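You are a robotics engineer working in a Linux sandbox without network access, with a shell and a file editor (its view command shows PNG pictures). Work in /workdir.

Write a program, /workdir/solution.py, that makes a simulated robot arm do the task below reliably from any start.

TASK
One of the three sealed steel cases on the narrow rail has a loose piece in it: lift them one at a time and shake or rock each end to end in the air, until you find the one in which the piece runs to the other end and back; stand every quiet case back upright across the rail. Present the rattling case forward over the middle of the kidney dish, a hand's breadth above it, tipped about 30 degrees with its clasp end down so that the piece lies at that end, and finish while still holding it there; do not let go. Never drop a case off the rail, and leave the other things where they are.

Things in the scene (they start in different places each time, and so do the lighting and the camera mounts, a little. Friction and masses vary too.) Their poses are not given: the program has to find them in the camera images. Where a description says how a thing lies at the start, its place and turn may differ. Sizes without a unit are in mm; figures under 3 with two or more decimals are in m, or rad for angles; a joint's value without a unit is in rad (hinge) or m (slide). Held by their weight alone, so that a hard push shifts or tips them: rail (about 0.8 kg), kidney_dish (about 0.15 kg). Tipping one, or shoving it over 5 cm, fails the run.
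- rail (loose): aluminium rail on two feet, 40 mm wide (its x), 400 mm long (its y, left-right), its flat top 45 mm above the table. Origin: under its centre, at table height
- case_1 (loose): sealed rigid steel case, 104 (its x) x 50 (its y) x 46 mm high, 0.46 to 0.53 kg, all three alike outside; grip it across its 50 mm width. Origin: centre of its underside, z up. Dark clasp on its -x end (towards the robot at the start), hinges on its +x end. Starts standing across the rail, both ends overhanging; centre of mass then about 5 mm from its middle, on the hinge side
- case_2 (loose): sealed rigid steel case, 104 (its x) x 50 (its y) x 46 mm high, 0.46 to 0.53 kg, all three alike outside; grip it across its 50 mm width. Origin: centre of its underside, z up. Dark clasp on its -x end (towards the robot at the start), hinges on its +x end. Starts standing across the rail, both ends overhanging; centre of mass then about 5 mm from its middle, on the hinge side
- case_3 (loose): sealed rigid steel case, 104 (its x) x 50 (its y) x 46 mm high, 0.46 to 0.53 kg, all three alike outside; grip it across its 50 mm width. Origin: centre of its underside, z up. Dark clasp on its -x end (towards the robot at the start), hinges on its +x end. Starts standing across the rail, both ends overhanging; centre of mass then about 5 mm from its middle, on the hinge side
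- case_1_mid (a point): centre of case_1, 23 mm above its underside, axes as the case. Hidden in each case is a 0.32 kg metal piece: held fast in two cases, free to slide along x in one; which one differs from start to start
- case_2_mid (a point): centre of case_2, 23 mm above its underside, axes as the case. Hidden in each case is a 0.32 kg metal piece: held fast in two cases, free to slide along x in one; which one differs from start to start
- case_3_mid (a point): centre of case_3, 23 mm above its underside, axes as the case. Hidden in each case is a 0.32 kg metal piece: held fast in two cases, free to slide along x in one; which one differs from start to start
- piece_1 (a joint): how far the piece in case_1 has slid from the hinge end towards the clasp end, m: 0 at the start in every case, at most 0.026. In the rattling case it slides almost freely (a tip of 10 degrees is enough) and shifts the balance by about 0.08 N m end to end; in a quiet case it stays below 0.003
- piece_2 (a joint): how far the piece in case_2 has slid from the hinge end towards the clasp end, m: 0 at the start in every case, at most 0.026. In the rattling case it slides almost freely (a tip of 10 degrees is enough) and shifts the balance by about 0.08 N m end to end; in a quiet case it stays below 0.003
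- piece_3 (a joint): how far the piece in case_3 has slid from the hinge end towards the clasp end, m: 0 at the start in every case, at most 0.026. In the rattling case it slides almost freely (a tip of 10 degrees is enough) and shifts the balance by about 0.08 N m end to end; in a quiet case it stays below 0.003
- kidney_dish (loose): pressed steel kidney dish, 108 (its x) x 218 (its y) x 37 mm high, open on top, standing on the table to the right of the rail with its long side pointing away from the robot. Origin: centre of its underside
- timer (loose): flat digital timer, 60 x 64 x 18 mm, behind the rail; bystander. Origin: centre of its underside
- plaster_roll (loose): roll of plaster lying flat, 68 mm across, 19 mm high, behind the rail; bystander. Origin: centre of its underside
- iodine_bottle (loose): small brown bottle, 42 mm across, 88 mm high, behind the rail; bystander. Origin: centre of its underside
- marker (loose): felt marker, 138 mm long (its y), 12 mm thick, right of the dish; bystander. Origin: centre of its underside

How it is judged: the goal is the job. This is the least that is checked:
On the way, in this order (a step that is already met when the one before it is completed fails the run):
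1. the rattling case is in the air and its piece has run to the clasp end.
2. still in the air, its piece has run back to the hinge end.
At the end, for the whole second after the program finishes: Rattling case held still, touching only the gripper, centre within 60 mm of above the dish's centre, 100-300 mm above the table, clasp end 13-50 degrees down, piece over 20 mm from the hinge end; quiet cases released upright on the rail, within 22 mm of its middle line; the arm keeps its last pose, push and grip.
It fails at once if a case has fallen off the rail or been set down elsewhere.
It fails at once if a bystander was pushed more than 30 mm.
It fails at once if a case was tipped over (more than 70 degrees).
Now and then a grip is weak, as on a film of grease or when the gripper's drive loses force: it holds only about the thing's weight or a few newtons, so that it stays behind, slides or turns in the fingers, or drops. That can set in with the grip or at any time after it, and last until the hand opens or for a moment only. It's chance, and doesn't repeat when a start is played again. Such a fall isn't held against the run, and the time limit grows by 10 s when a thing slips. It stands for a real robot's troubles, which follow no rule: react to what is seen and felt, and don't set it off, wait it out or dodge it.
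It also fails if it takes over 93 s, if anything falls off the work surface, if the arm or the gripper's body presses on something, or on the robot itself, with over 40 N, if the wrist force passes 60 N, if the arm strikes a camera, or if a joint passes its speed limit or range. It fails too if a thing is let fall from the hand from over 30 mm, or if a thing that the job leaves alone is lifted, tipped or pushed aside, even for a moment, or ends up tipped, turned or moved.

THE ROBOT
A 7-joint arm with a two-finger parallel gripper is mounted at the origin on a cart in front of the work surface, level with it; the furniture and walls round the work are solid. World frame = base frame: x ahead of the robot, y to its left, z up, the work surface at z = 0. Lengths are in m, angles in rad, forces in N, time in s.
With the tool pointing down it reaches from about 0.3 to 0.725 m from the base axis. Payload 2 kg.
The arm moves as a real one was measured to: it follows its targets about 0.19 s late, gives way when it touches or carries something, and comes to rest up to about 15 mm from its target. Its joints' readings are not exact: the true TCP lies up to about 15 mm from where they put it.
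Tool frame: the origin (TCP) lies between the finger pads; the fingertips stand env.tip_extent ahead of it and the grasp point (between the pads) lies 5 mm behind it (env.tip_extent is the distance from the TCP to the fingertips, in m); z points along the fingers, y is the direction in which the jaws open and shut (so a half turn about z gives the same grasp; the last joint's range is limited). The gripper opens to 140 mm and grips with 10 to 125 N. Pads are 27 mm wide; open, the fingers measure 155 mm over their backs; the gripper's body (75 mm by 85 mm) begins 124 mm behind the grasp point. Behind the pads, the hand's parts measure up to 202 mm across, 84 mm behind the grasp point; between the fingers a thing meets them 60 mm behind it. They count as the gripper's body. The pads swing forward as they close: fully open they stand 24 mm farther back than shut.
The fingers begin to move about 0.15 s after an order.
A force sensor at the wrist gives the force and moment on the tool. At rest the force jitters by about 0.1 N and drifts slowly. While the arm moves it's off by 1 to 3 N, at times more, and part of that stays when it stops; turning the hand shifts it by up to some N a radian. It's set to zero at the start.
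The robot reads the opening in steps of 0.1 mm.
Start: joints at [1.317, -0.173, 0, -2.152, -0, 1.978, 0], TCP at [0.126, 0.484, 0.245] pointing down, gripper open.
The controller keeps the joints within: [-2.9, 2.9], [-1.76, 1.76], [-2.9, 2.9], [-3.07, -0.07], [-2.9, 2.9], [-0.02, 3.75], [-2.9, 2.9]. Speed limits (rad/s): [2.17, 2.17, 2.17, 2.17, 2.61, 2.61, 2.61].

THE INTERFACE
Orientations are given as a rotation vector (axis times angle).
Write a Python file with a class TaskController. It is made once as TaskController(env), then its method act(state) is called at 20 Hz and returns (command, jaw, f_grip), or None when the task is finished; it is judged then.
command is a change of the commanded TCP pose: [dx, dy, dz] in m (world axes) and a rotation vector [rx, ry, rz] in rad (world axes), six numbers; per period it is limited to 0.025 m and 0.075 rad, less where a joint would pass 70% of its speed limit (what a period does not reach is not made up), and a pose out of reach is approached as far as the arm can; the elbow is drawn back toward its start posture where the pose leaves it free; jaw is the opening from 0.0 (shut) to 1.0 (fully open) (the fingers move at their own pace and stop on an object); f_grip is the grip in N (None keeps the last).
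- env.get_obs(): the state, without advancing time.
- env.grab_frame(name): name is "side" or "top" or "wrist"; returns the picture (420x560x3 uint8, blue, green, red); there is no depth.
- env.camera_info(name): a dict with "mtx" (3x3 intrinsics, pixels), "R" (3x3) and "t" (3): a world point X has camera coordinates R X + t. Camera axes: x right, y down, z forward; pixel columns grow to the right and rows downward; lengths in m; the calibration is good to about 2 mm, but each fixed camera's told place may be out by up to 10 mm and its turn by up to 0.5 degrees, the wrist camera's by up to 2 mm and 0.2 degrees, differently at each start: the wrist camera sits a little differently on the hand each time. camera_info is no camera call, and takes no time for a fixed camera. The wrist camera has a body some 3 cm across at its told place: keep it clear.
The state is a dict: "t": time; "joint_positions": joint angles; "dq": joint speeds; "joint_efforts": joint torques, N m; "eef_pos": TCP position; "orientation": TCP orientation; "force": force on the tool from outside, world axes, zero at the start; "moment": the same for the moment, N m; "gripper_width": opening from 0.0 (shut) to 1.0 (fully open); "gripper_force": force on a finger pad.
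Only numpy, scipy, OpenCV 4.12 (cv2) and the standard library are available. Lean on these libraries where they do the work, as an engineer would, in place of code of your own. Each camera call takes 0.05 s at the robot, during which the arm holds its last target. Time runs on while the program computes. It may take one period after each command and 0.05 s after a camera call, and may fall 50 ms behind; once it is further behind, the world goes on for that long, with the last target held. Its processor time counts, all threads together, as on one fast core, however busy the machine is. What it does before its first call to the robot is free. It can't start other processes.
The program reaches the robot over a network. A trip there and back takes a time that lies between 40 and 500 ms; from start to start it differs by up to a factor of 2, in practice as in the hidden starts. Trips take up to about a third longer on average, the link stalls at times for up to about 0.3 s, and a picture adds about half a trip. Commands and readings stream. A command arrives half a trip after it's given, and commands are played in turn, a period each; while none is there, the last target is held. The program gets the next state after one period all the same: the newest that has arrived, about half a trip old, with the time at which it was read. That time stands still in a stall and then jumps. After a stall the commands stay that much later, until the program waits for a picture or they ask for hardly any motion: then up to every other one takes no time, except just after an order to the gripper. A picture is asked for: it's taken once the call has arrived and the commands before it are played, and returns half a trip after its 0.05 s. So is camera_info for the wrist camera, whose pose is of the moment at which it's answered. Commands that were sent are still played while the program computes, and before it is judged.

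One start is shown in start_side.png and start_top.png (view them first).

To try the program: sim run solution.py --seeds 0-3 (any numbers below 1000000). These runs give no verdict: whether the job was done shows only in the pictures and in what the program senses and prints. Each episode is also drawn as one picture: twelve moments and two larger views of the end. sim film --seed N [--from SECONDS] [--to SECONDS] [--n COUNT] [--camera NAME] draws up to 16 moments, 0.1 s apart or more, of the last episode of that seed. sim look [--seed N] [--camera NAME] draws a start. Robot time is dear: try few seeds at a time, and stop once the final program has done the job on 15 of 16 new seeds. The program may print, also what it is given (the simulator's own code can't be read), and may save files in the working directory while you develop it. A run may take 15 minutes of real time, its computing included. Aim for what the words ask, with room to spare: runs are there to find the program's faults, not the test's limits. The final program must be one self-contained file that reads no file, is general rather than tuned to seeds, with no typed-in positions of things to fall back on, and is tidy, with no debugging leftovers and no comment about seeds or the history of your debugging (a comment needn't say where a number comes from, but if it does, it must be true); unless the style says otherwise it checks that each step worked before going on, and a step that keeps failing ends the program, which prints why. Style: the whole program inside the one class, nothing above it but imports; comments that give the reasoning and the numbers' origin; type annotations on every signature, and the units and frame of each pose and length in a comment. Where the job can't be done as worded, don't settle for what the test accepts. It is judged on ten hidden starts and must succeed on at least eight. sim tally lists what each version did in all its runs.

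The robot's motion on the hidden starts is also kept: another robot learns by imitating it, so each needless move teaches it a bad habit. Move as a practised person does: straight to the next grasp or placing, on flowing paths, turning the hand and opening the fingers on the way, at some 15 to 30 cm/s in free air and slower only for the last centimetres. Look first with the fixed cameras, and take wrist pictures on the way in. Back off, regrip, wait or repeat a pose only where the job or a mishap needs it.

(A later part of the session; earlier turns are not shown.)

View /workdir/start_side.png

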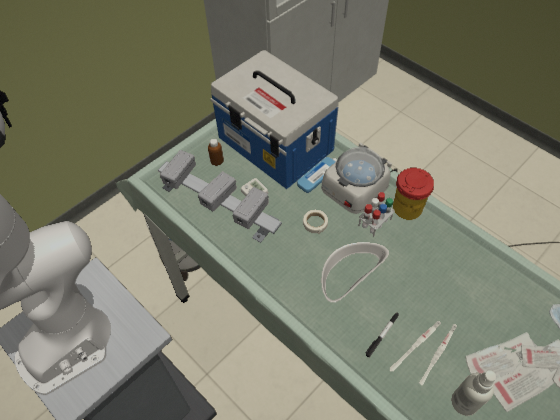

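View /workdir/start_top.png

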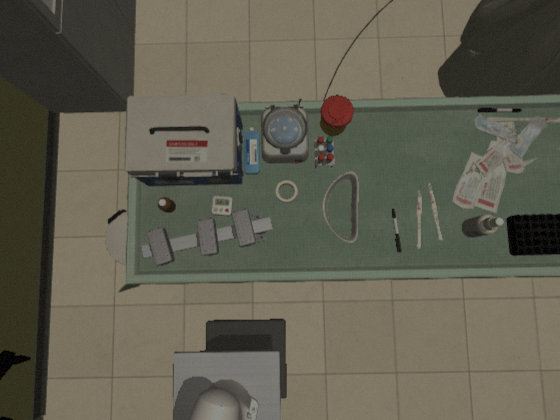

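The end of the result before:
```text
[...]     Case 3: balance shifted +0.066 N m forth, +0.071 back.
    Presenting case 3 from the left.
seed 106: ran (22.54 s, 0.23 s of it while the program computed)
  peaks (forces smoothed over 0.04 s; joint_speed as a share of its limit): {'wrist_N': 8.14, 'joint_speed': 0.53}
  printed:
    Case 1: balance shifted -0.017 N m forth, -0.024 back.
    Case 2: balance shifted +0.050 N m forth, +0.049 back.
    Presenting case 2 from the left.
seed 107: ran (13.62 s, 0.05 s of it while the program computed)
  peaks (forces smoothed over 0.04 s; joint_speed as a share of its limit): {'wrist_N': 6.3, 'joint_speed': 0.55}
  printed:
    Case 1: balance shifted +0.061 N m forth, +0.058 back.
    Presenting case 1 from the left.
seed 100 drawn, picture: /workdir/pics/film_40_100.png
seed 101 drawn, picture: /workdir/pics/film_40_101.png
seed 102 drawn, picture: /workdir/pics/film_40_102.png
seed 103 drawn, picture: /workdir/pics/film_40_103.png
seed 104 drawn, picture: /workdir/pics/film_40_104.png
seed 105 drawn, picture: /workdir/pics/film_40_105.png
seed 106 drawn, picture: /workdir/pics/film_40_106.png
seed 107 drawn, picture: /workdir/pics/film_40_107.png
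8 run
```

```bash
cd /workdir; cat > ends.py <<'E'
import sys,cv2,numpy as np
O=[cv2.resize(cv2.imread(f)[675:],None,fx=.8,fy=.8,interpolation=cv2.INTER_AREA) for f in sys.argv[1:]]
cv2.imwrite('o1.png',np.vstack([np.hstack(O[i:i+2]) for i in range(0,len(O),2)]))
E
python3 ends.py pics/film_40_10?.png
```

View /workdir/o1.png

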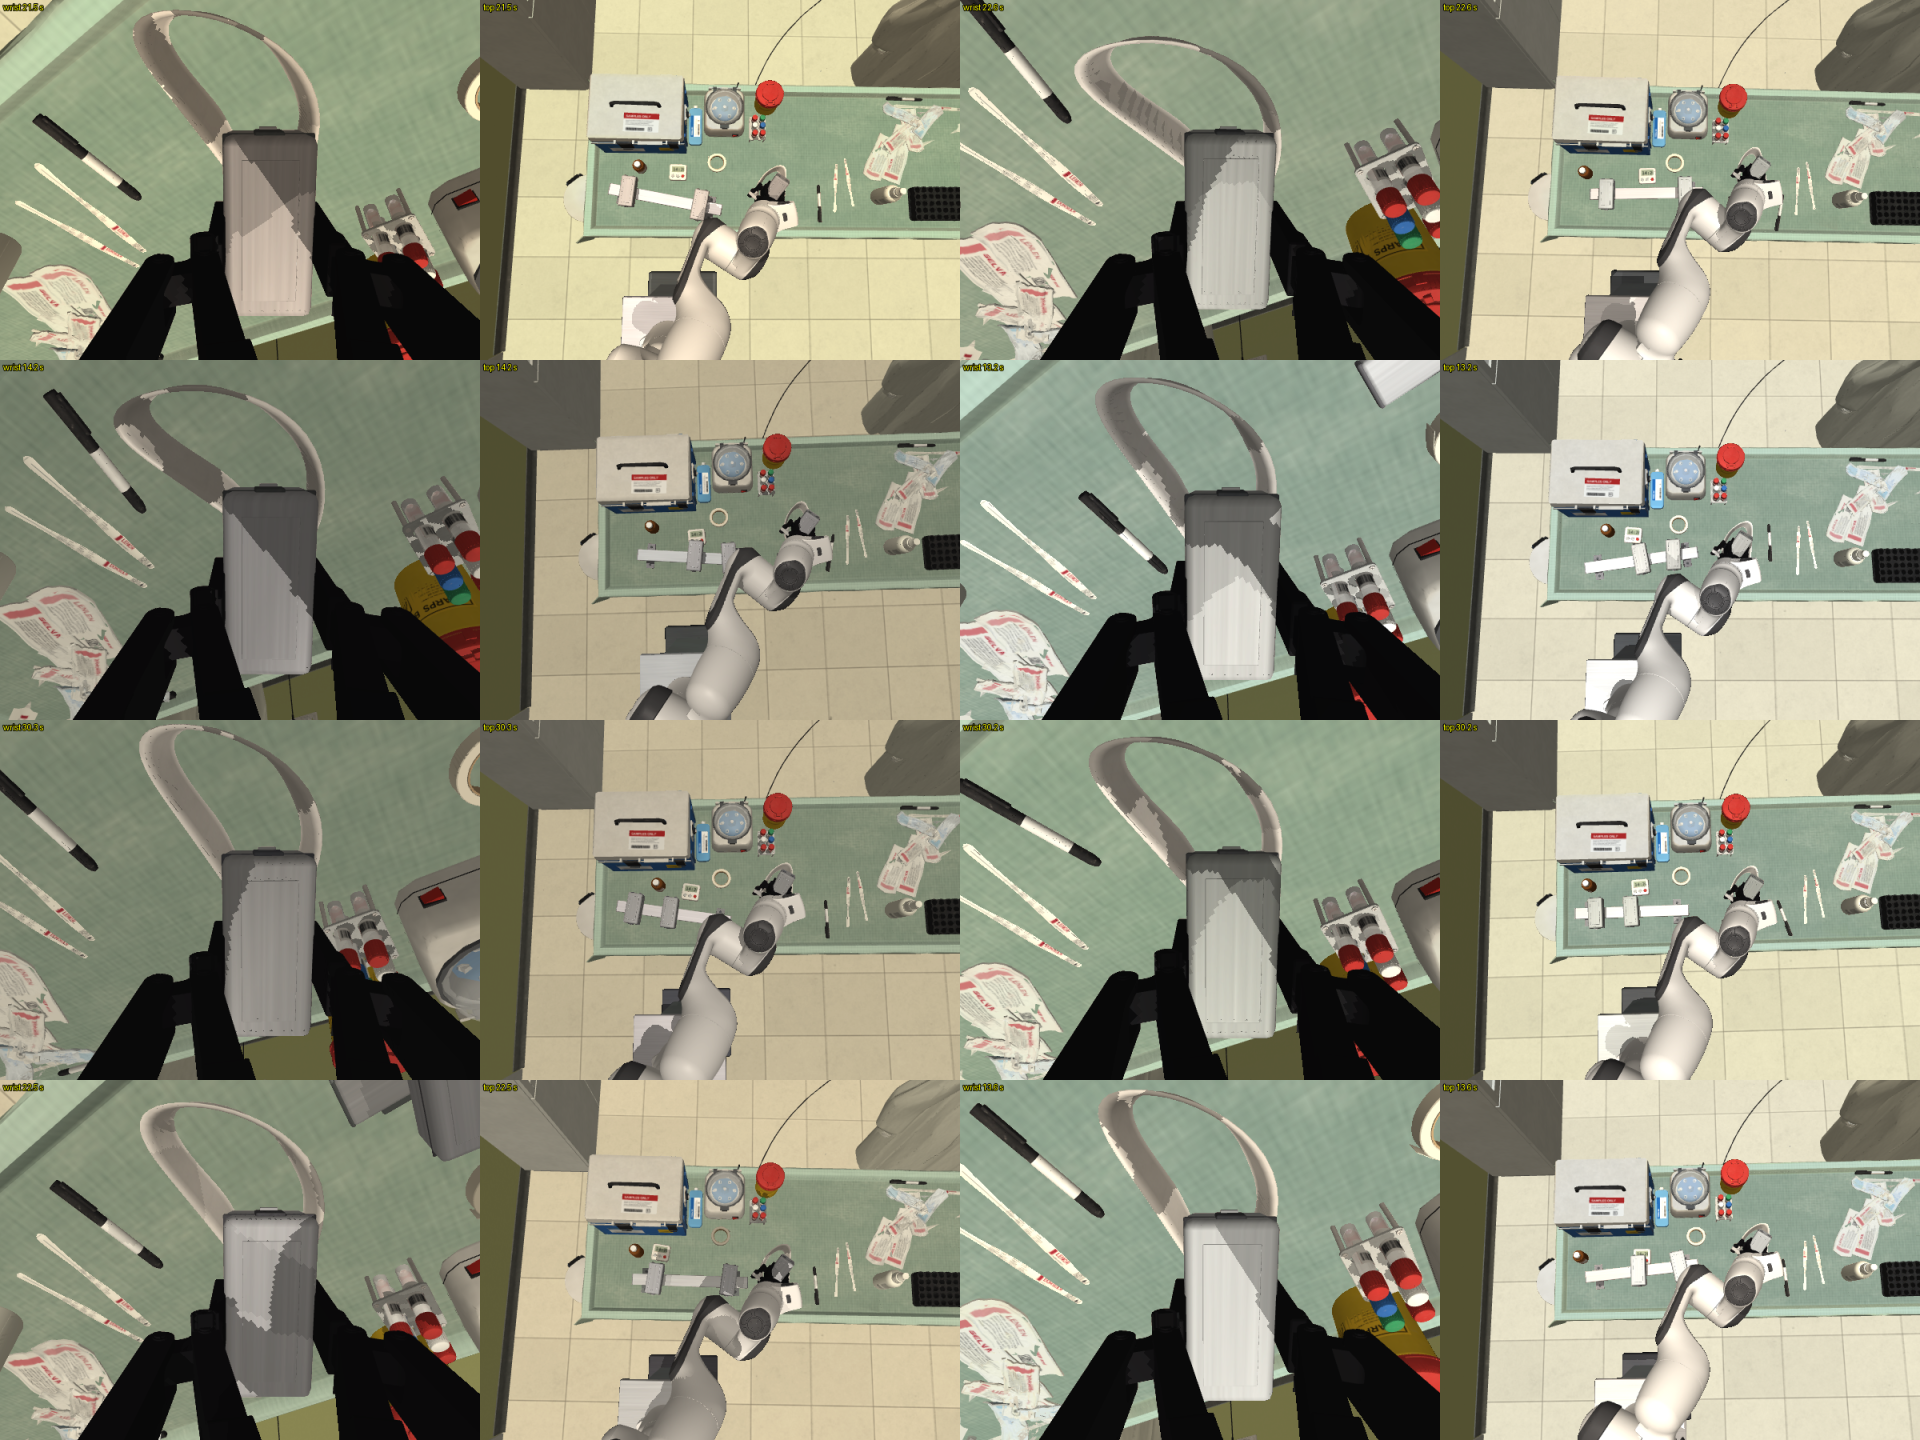

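```bash
cd /workdir; sim run solution.py --seeds 108-115 | tee out.txt | grep -v drawn; python3 ends.py $(grep drawn out.txt | awk '{print $NF}')
```

View /workdir/o1.png

```text
seed 108: ran (30.42 s, 0.25 s of it while the program computed)
  peaks (forces smoothed over 0.04 s; joint_speed as a share of its limit): {'wrist_N': 7.81, 'joint_speed': 0.54}
  printed:
    Case 1: balance shifted -0.024 N m forth, -0.042 back.
    Case 2: balance shifted -0.003 N m forth, -0.015 back.
    Case 3: balance shifted +0.045 N m forth, +0.048 back.
    Presenting case 3 from the left.
seed 109: ran (23.25 s, 0.05 s of it while the program computed)
  peaks (forces smoothed over 0.04 s; joint_speed as a share of its limit): {'wrist_N': 7.72, 'joint_speed': 0.52}
  printed:
    Case 1: balance shifted -0.006 N m forth, -0.004 back.
    Case 2: balance shifted +0.063 N m forth, +0.069 back.
    Presenting case 2 from the left.
seed 110: ran (22.35 s, 0.11 s of it while the program computed)
  peaks (forces smoothed over 0.04 s; joint_speed as a share of its limit): {'wrist_N': 7.24, 'joint_speed': 0.53}
  printed:
    Case 1: balance shifted -0.011 N m forth, -0.033 back.
    Case 2: balance shifted +0.041 N m forth, +0.043 back.
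    Presenting case 2 from the left.
seed 111: ran (14.16 s, 0.05 s of it while the program computed)
  peaks (forces smoothed over 0.04 s; joint_speed as a share of its limit): {'wrist_N': 6.65, 'joint_speed': 0.55}
  printed:
    Case 1: balance shifted +0.068 N m forth, +0.056 back.
    Presenting case 1 from the left.
seed 112: ran (13.67 s, 0.05 s of it while the program computed)
  peaks (forces smoothed over 0.04 s; joint_speed as a share of its limit): {'wrist_N': 7.07, 'joint_speed': 0.51}
  printed:
    Case 1: balance shifted +0.051 N m forth, +0.047 back.
    Presenting case 1 from the left.
seed 113: ran (13.44 s, 0.2 s of it while the program computed)
  peaks (forces smoothed over 0.04 s; joint_speed as a share of its limit): {'wrist_N': 6.48, 'joint_speed': 0.5}
  printed:
    Case 1: balance shifted +0.050 N m forth, +0.054 back.
    Presenting case 1 from the left.
seed 114: ran (31.78 s, 0.15 s of it while the program computed)
  peaks (forces smoothed over 0.04 s; joint_speed as a share of its limit): {'wrist_N': 8.05, 'joint_speed': 0.53}
  printed:
    Case 1: balance shifted -0.013 N m forth, -0.015 back.
    Case 2: balance shifted -0.015 N m forth, -0.014 back.
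    Case 3: balance shifted +0.044 N m forth, +0.050 back.
    Presenting case 3 from the left.
seed 115: ran (21.65 s, 0.1 s of it while the program computed)
  peaks (forces smoothed over 0.04 s; joint_speed as a share of its limit): {'wrist_N': 6.77, 'joint_speed': 0.53}
  printed:
    Case 1: balance shifted -0.020 N m forth, -0.031 back.
    Case 2: balance shifted +0.043 N m forth, +0.042 back.
    Presenting case 2 from the left.
8 run
```

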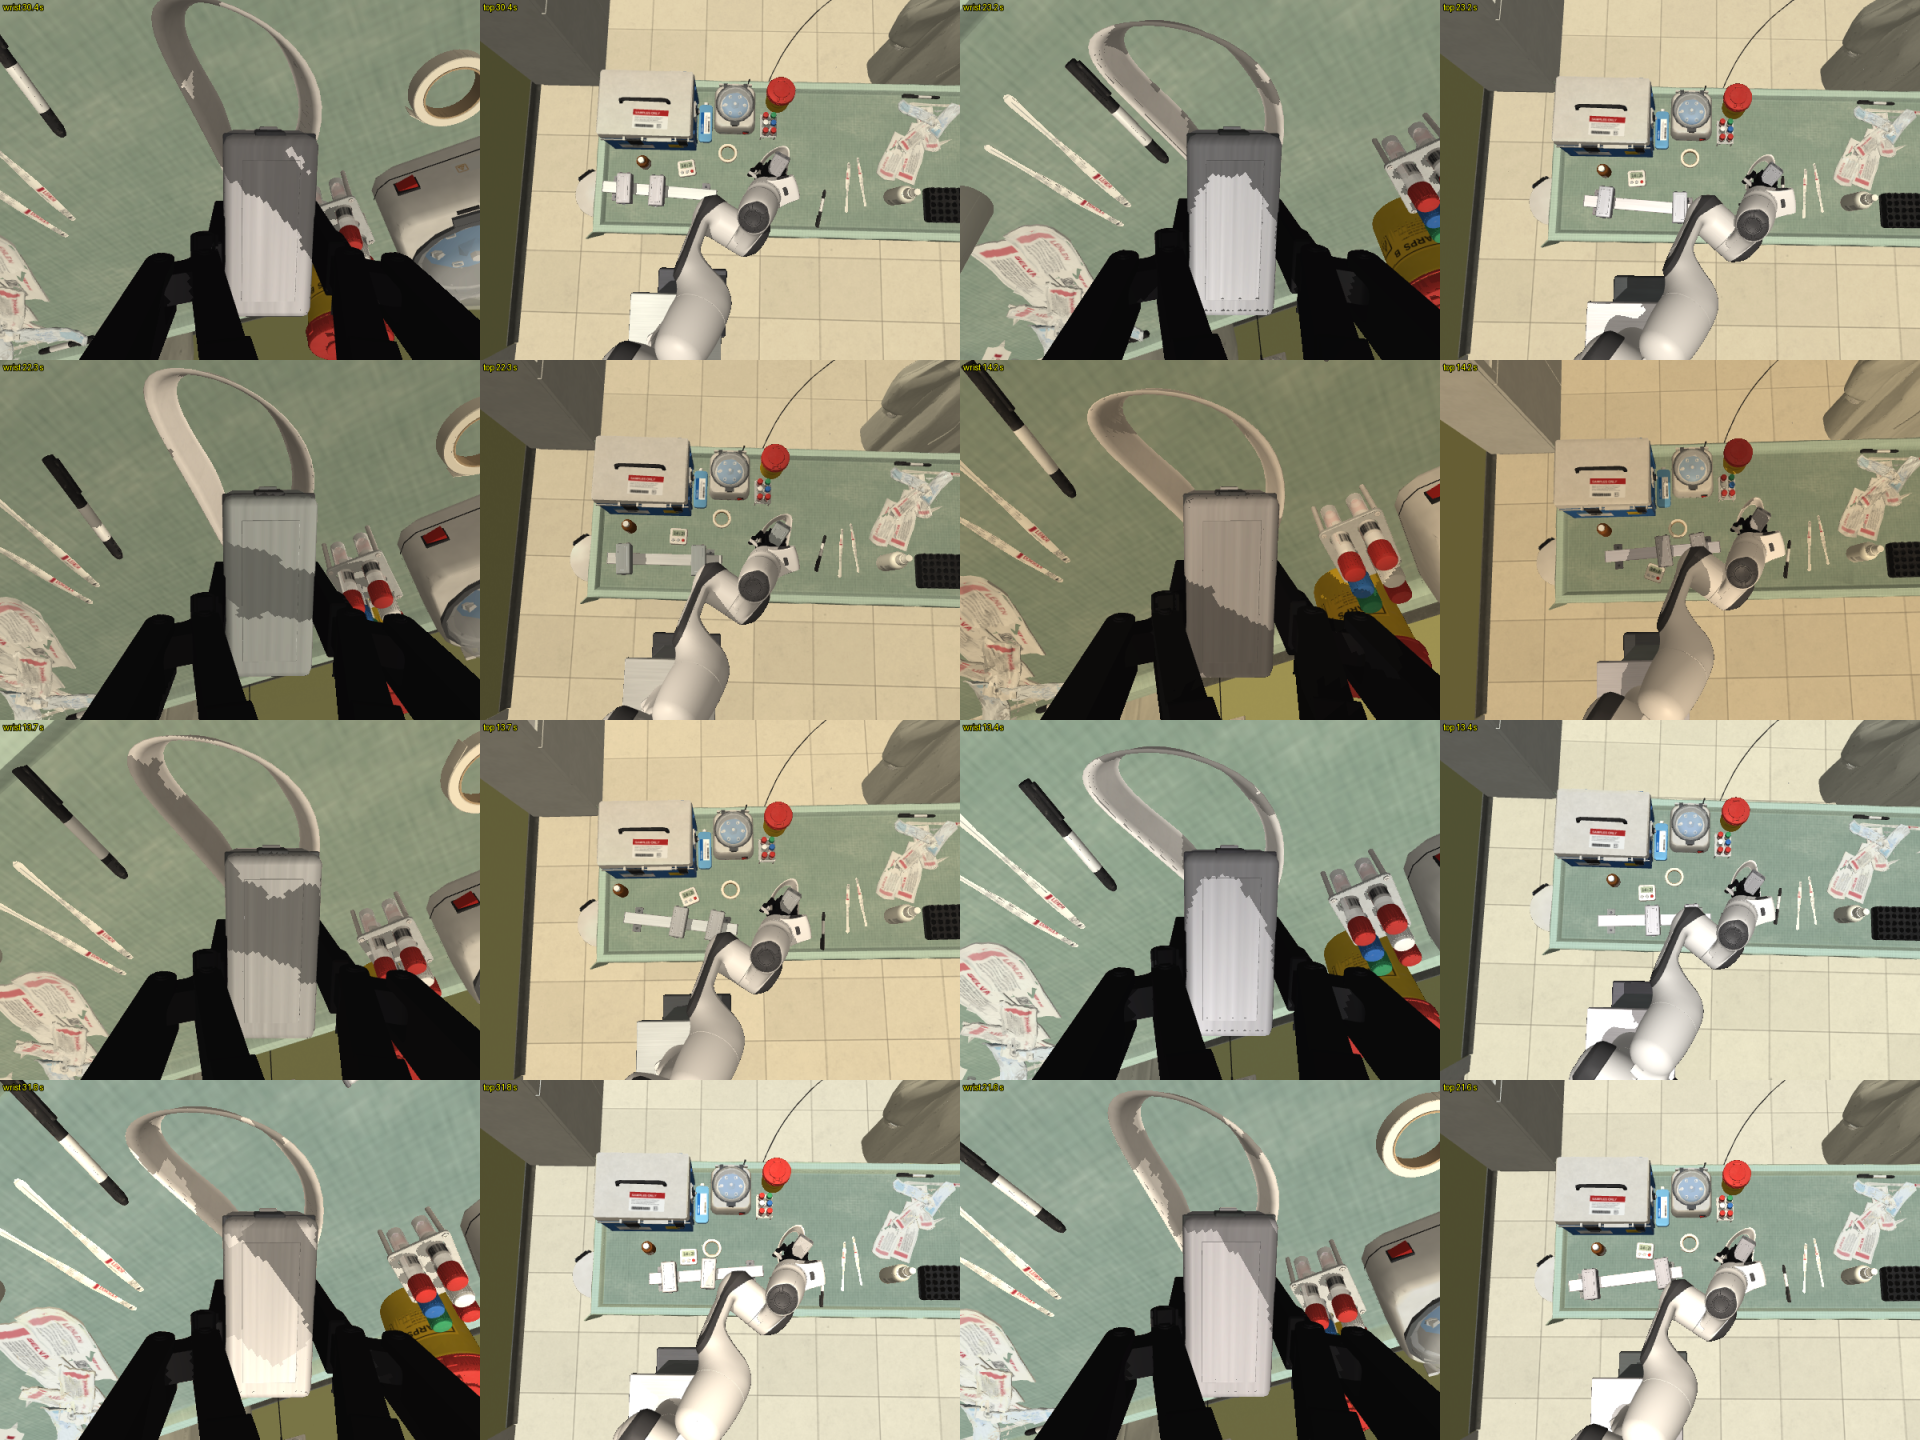

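```bash
cd /workdir; sim film --seed 101 --from 14 --to 22.6 --n 8 --camera wrist; sim tally; sed -n 255,500p solution.py; grep -niE "seed|debug|open\(" solution.py
```

```text
picture: /workdir/pics/part_2_101.png
versions 1-1: 10 runs
version 2, probe1.py: 3 runs, on seeds 0-2; peak wrist force 2 N, highest fall 0 mm, largest shift of a thing to be left alone 0 mm
version 3, probe2.py: 2 runs, on seeds 0-1; peak wrist force 9 N, highest fall 14 mm, largest shift of a thing to be left alone 73 mm
version 4, dev.py: 4 runs, on seeds 0-3; peak wrist force 16 N, highest fall 17 mm, largest shift of a thing to be left alone 355 mm
version 5, dev.py: 6 runs, on seeds 0,3-7; peak wrist force 10 N, highest fall 16 mm, largest shift of a thing to be left alone 481 mm
version 6, inj_a.py: 1 runs, on seeds 3; peak wrist force 7 N, highest fall 25 mm, largest shift of a thing to be left alone 54 mm
version 7, inj_b.py: 1 runs, on seeds 5; peak wrist force 60 N, highest fall 24 mm, largest shift of a thing to be left alone 132 mm
version 8, inj_a.py: 1 runs, on seeds 3; peak wrist force 17 N, highest fall 32 mm, largest shift of a thing to be left alone 83 mm
version 9, inj_b.py: 1 runs, on seeds 5; peak wrist force 7 N, highest fall 11 mm, largest shift of a thing to be left alone 486 mm
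version 10, inj_c.py: 1 runs, on seeds 4; peak wrist force 7 N, highest fall 68 mm, largest shift of a thing to be left alone 498 mm
version 11, inj_a.py: 1 runs, on seeds 3; peak wrist force 8 N, highest fall 25 mm, largest shift of a thing to be left alone 461 mm
version 12, inj_b.py: 1 runs, on seeds 6; peak wrist force 7 N, highest fall 12 mm, largest shift of a thing to be left alone 343 mm
version 13, solution.py as it stands: 16 runs, on seeds 100-115; peak wrist force 8 N, highest fall 16 mm, largest shift of a thing to be left alone 489 mm
        if self._stands_well(index, case):
            return case
        if abs(case[3] - stand[3]) > np.radians(75):
            raise self.Failed(f"case {index + 1} lies sideways, with no telling its clasp end")
        # Look again from straight over it, so that no finger hides a part.
        hand = self._grasp_pose(case)
        height = max(self.HOVER, hand[2] + 0.09)
        yield from self._travel(np.r_[hand[:2], height, hand[3], min(0.0, hand[4])])
        green, camera = yield from self._look()
        guesses = [np.r_[case[:2], z, case[3] + turn, pitch] for z, pitch in rests
                   for turn in np.radians([-14, -7, 0, 7, 14])]
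        case, quality = self._find(green, camera, guesses, 0.04, spread, others)
        if quality < self.SEEN:
            raise self.Lost("it is not where it seemed to lie")
        # On end it looks alike either way up, but it tips off the rail's near side clasp first.
        if abs(case[4]) > 1.4 and case[4] * self._relative(stand, case)[0] < 0:
            case[4] -= np.copysign(np.pi, case[4])
        return case

    def _grasp(self, case: np.ndarray) -> Steps:
        """From above, close the fingers on the case at this pose."""
        self.empty_force = self._mean_force(5)
        hand = self._grasp_pose(case)
        # The hand has come to rest some mm off its goal. Sideways and in height most of that
        # stays on the way down, so aim off by it.
        off = self._relative(self.goal, self.history[-1].pose)[:3]
        aside = self._axes(self.goal) @ (off * [0.0, 0.75, 0.75])
        self._glide(hand - np.r_[aside, 0.0, 0.0], max(0.9, 9.0 * (self.goal[2] - hand[2])))
        yield from self._arrive(hand, [0.006, 0.004, 0.006, 0.06, 0.06])
        self.opening = 0.0
        for _ in range(30):
            yield
            if self.history[-1].pad_force > 1 or self.history[-1].width < 0.04:
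                break
        now = self.history[-1]
        if not 0.044 < now.width < 0.058:
            raise self.Lost(f"the fingers stopped at {now.width * 1000:.0f} mm")
        self.gripping = True
        self.seat = self._relative(now.pose, case) * [1, 0, 1, 0, 1]    # the pads centre it

    def _lift(self, index: int, case: np.ndarray) -> Steps:
        """Raise the case that was grasped at this pose, and hold it level over its stand."""
        over = self._hand_for(self.stands[index] + [0, 0, self.LIFT + self.SAG, 0, 0])
        if self._stands_well(index, case):
            self._glide(over, 0.8)
            yield from self._wait(0.8)
        else:
            yield from self._travel(over, clear=self.SHOW_HEIGHT)
        self.airborne = True
        if abs(self.seat[4]) > 0.15:
            raise self.Slipped("it could only be picked up askew")

    def _test(self, index: int) -> Steps:
        """Rock the held case end to end over its stand; return whether its piece ran."""
        level = self.goal.copy()
        for _ in range(3):
            start = len(self.history)
            self._glide(level - [0, 0, 0, 0, self.ROCK], 0.9)
            yield from self._wait(1.05)
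            self._glide(level + [0, 0, 0, 0, self.ROCK], 1.4)
            yield from self._wait(1.4)
            # The hand turns round here anyway, which leaves time for a picture.
            self._check_seat()
            self._glide(level, 0.9)
            yield from self._wait(0.65)
            forth, back = self._balance_shifts(self.history[start:])
            print(f"Case {index + 1}: balance shifted {forth:+.3f} N m forth, {back:+.3f} back.")
            # A loose piece was measured to read about 0.05 each way and a held one about
            # -0.015, both scattering by 0.01; what falls midway is rocked again.
            self.shifts[index] = np.nan_to_num(min(forth, back))
            if min(forth, back) > 0.027:
                return True
            if max(forth, back) < 0.009 and abs(forth - back) < 0.025:
                return False
            yield from self._wait(0.4)
        raise self.Slipped("its balance gave no clear answer")

    def _balance_shifts(self, rock: list[Sample]) -> tuple[float, float]:
        """How far the balance moved to the clasp end in one rocking, and how far back, N m.

        Tipping hand and case puts over 1 N m on the sensor, so that is fitted as a rigid body
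        (gravity, linear and angular acceleration) with one offset for each spell in which a
        loose piece would lie still: before its run, at the clasp end, and after its return.
        """
        t = np.array([s.t for s in rock])
        poses = np.array([s.pose for s in rock])
        moment = np.array([s.moment for s in rock])
        pitch = poses[:, 4]
        rate = np.gradient(np.gradient(poses, t, axis=0), t, axis=0)
        ahead = np.array([self._axes(p)[:, 0] @ a[:3] for p, a in zip(poses, rate)])
        n, low, high = np.arange(len(t)), pitch.argmin(), pitch.argmax()
        before = (n < low) & (pitch > -0.05)
        between = (n < high) & ((pitch < pitch[low] + 0.03) | ((n > low) & (pitch < 0.03)))
        after = (n > high) | ((n > low) & (pitch > pitch[high] - 0.03))
        tipped = min(-pitch[low], pitch[high]) > 0.25
        if not tipped or min(before.sum(), between.sum(), after.sum()) < 3:
            return np.nan, np.nan
        use = before | between | after
        model = np.c_[before, between, after, np.sin(pitch), ahead, rate[:, 4]][use]
        # Further rows hold the fit near the measured rigid body, and the first and last
        # offsets near each other; each is worth two readings that are good to 0.02 N m.
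        prior = np.zeros((4, 6))
        prior[:3, 3:] = np.diag(0.02 / self.BODY_SPREAD)
        prior[3, [0, 2]] = 1, -1
        guess = np.r_[np.full(3, np.median(moment[before])), self.BODY]
        model = np.vstack([model, prior, prior])
        wanted = np.r_[moment[use], prior @ guess, prior @ guess]
        fit = least_squares(lambda w: model @ w - wanted, guess, loss="soft_l1", f_scale=0.01).x
        return fit[0] - fit[1], fit[2] - fit[1]

    def _stand_back(self, index: int) -> Steps:
        """Stand the held case on its place on the rail and let go once the rail bears it."""
        stand = self.stands[index]
        down = self._hand_for(stand)
        over = down + [0, 0, self.LIFT, 0, 0]
        lined_up = np.all(np.abs(over - self.goal) < [0.02, 0.02, 0.02, 0.1, 0.1])
        for _ in range(self.TRIES):
            if not lined_up:
                yield from self._travel(over + [0, 0, self.SAG, 0, 0], clear=self.goal[2])
                yield from self._arrive(over, [0.008, 0.008, 0.015, 0.06, 0.06])
            yield from self._lower(down)
            # The centre of mass, 5 mm off the middle, must be well within the rail's 20 mm.
            off = self._relative(stand, self._compose(self.history[-1].pose, self.seat))
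            if abs(off[0]) < 0.011 and abs(off[1]) < 0.025:
                break
            lined_up = False
        else:
            raise self.Failed(f"case {index + 1} does not come down on the middle of the rail")
        self._let_go()
        self.stood = index
        for _ in range(30):
            yield
            if self.history[-1].width > 0.056:
                return
        raise self.Failed("the fingers did not open")

    def _lower(self, down: np.ndarray) -> Steps:
        """Lower the hand to the TCP pose `down`, or on until the weight is off the wrist."""
        self.airborne = False
        # The sagging arm meets the rail SAG early: quickly to just above that, then gently.
        self._glide(down + [0, 0, self.SAG + 0.006, 0, 0], 0.8)
        yield from self._wait(0.55)
        self._glide(down - [0, 0, 0.002, 0, 0], 0.75)
        yield from self._wait(0.75)
        for waited in range(45):
            load = self.empty_force - min(s.force_z for s in self.history[-3:])
            if self._speed() < 0.03 and load < 2.5:     # half a case's weight
                self._halt()
                return
            if waited >= 10:
                self._glide(self.goal - [0, 0, 0.0008, 0, 0], self.PERIOD)
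            yield from self._wait(self.PERIOD)
        raise self.Failed("the rail does not take the case's weight")

    def _present(self) -> Steps:
        """Carry the held case over the dish, tipping it on the way, and see that it holds."""
        # Pointing it straight out along the arm keeps the tipped wrist from having to swivel.
        outwards = np.arctan2(self.dish[1], self.dish[0])
        shown = np.r_[self.dish, self.SHOW_HEIGHT, outwards, self.SHOW_PITCH]
        for _ in range(2):
            hand = self._hand_for(shown)
            if abs(hand[4] + self.seat[4] - self.SHOW_PITCH) > 0.05:
                break
            yield from self._travel(hand + [0, 0, self.SAG, 0, -0.035])
            yield from self._arrive(hand, [0.02, 0.02, 0.02, 0.1, 0.07], at_rest=True)
            try:
                self._check_seat()
                return
            except self.Slipped as why:
                # Make up for it here; the next picture shows whether it is still slipping.
                print(f"Over the dish: {why}.")
        raise self.Slipped("it cannot be presented in this grip")

    def _see_seat(self) -> None:
        """Measure how the case sits in the fingers, which leave it only x, z and pitch."""
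        green = self._greenness(self.env.grab_frame("wrist"))
        self._record(self.env.get_obs())
        self._check_hold()
        tight = [0.001, 0.003, 0.0015, 0.02, 0.015]
        _, unmoved = self._fit(green, self.hand_camera, self.seat, tight)
        spread = [0.02, 0.003, 0.02, 0.02, 0.4]
        seat, quality = self._fit(green, self.hand_camera, self.seat, spread)
        if max(quality, unmoved) < 2 * self.SEEN:
            guesses = [np.array([0, 0, z, 0, pitch]) for z in (0.0, -0.015, -0.03)
                       for pitch in np.radians(np.arange(-70, 71, 10))]
            seat, quality = self._find(green, self.hand_camera, guesses, 0.03, spread)
        # An outline says little about pitch, so a new seat has to fit clearly better.
        if quality > max(self.SEEN, 1.25 * unmoved + 25):
            self.seat = seat * [1, 0, 1, 0, 1]
        if self.seat[2] < -0.04:
            raise self.Lost("it is below the fingertips")

    def _check_seat(self) -> None:
        before = self.seat
        self._see_seat()
        moved, turned = np.linalg.norm(self.seat[:3] - before[:3]), abs(self.seat[4] - before[4])
        if moved > 0.009 or turned > 0.14:
            raise self.Slipped(f"it slid {moved * 1000:.0f} mm and turned "
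                               f"{np.degrees(turned):.0f} degrees in the fingers")

    def _check_hold(self) -> None:
        if self.gripping and self.history[-1].width < 0.042:
            raise self.Lost("it left the fingers")
        # Nothing in the job takes more than a case's weight, bar the jolt of a single reading.
        newest = self.history[-1]
        if min(s.push for s in self.history[-3:]) > 15.0 and newest.t > self.bumped_at + 1.5:
            self.bumped_at = newest.t
            raise (self.Slipped if self.gripping else self.Lost)("something is in the way")
        if self.airborne and max(s.pad_force for s in self.history[-8:]) < 0.5 * self.GRIP:
            raise self.Slipped("the gripper has lost its force")
        # A case weighs 4.5 N or more; half a second's mean evens out the sensor's error.
        if self.airborne and all(s.pose[2] > 0.095 for s in self.history[-10:]) \
                and self._mean_force(10) > self.empty_force - 2.0:
            raise self.Slipped("its weight is gone from the wrist")

    def _let_go(self) -> None:
        self.opening = self.OPENING
        self.gripping = self.airborne = False

    # ---------------------------------------------------------------- moving and feeling

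    def _read(self, state: dict) -> Sample:
        tool = Rotation.from_rotvec(state["orientation"])
        pose = np.r_[state["eef_pos"], tool.as_euler("ZYX")[:2]]
        return self.Sample(state["t"], pose, state["force"][2], np.linalg.norm(state["force"]),
                           -tool.inv().apply(state["moment"])[1],
                           state["gripper_width"] * self.FULL_OPENING, state["gripper_force"])

    def _record(self, state: dict) -> None:
        """Keep a state, unless a stalled link has only repeated the last one."""
        if not self.history or state["t"] > self.history[-1].t + 0.02:
            self.history.append(self._read(state))

    def _mean_force(self, count: int) -> float:
        """N, world z, over the newest samples."""
        return float(np.mean([s.force_z for s in self.history[-count:]]))

    def _speed(self) -> float:
        """m/s of the TCP, a turn counting as the motion of a point 0.2 m up the hand."""
        old, new = self.history[-3], self.history[-1]
        return float(np.linalg.norm((new.pose - old.pose) * [1, 1, 1, 0.2, 0.2]) / (new.t - old.t))

    def _glide(self, goal: np.ndarray, duration: float) -> None:
        """Start a stroke to a TCP pose. Strokes add up, so overlapping ones flow together."""
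        self.strokes.append([goal - self.goal, max(1, round(duration / self.PERIOD)), 0])
        self.goal = goal.copy()
```

```bash
cd /workdir; mkdir -p F; for s in $(seq 100 115); do p=$(sim film --seed $s --from 0 --to 99 --n 2 --camera top | awk '{print $NF}'); cp $p F/$s.png; done; python3 - <<'E'
import cv2,numpy as np,glob
O=[]
for f in sorted(glob.glob('F/*')):
    im=cv2.imread(f); w=im.shape[1]//2; a,b=[cv2.cvtColor(x,cv2.COLOR_BGR2GRAY) for x in (im[:,:w],im[:,w:])]
    O.append(cv2.resize(np.dstack([b,b,a])[140:320,120:470],None,fx=1.37,fy=1.37,interpolation=cv2.INTER_CUBIC))
print(im.shape); cv2.imwrite('o1.png',np.vstack([np.hstack(O[i:i+4]) for i in range(0,16,4)]))
E
```

View /workdir/o1.png

View /workdir/pics/part_2_101.png

```text
(450, 1200, 3)
```

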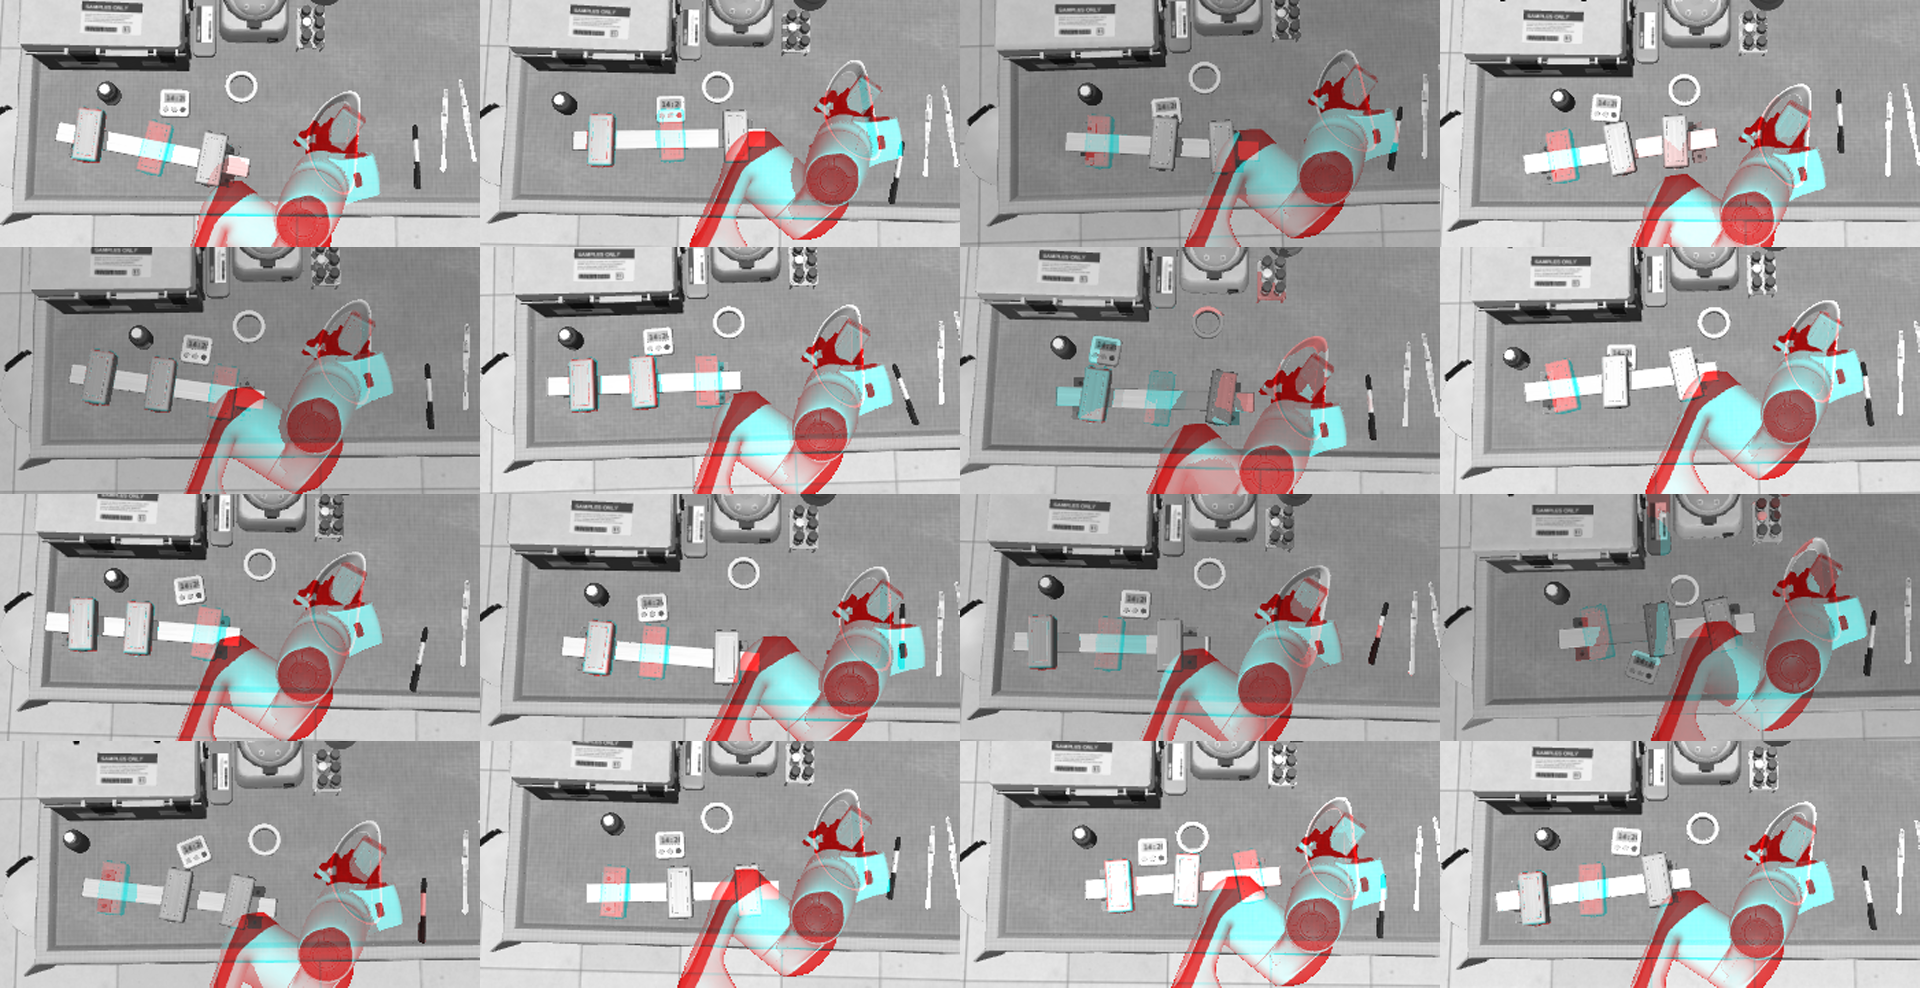

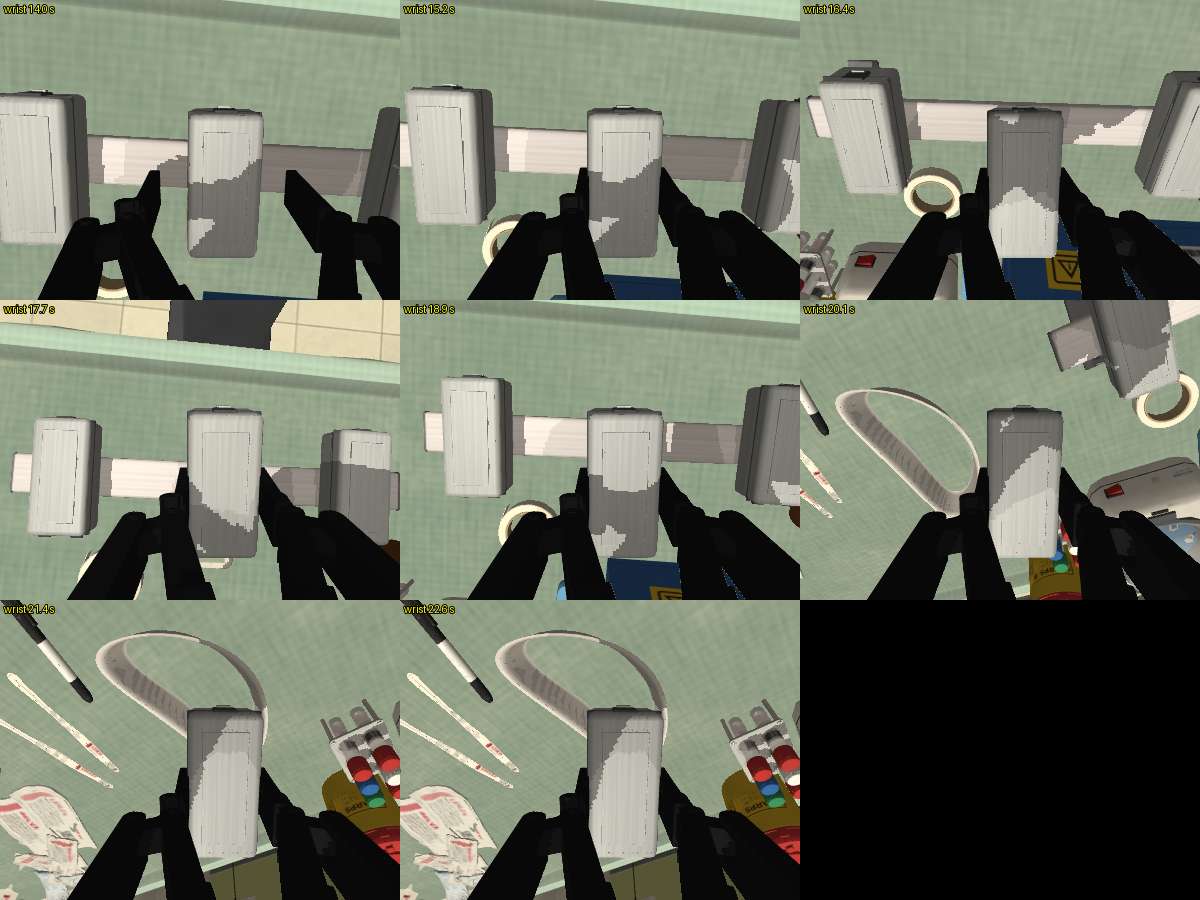

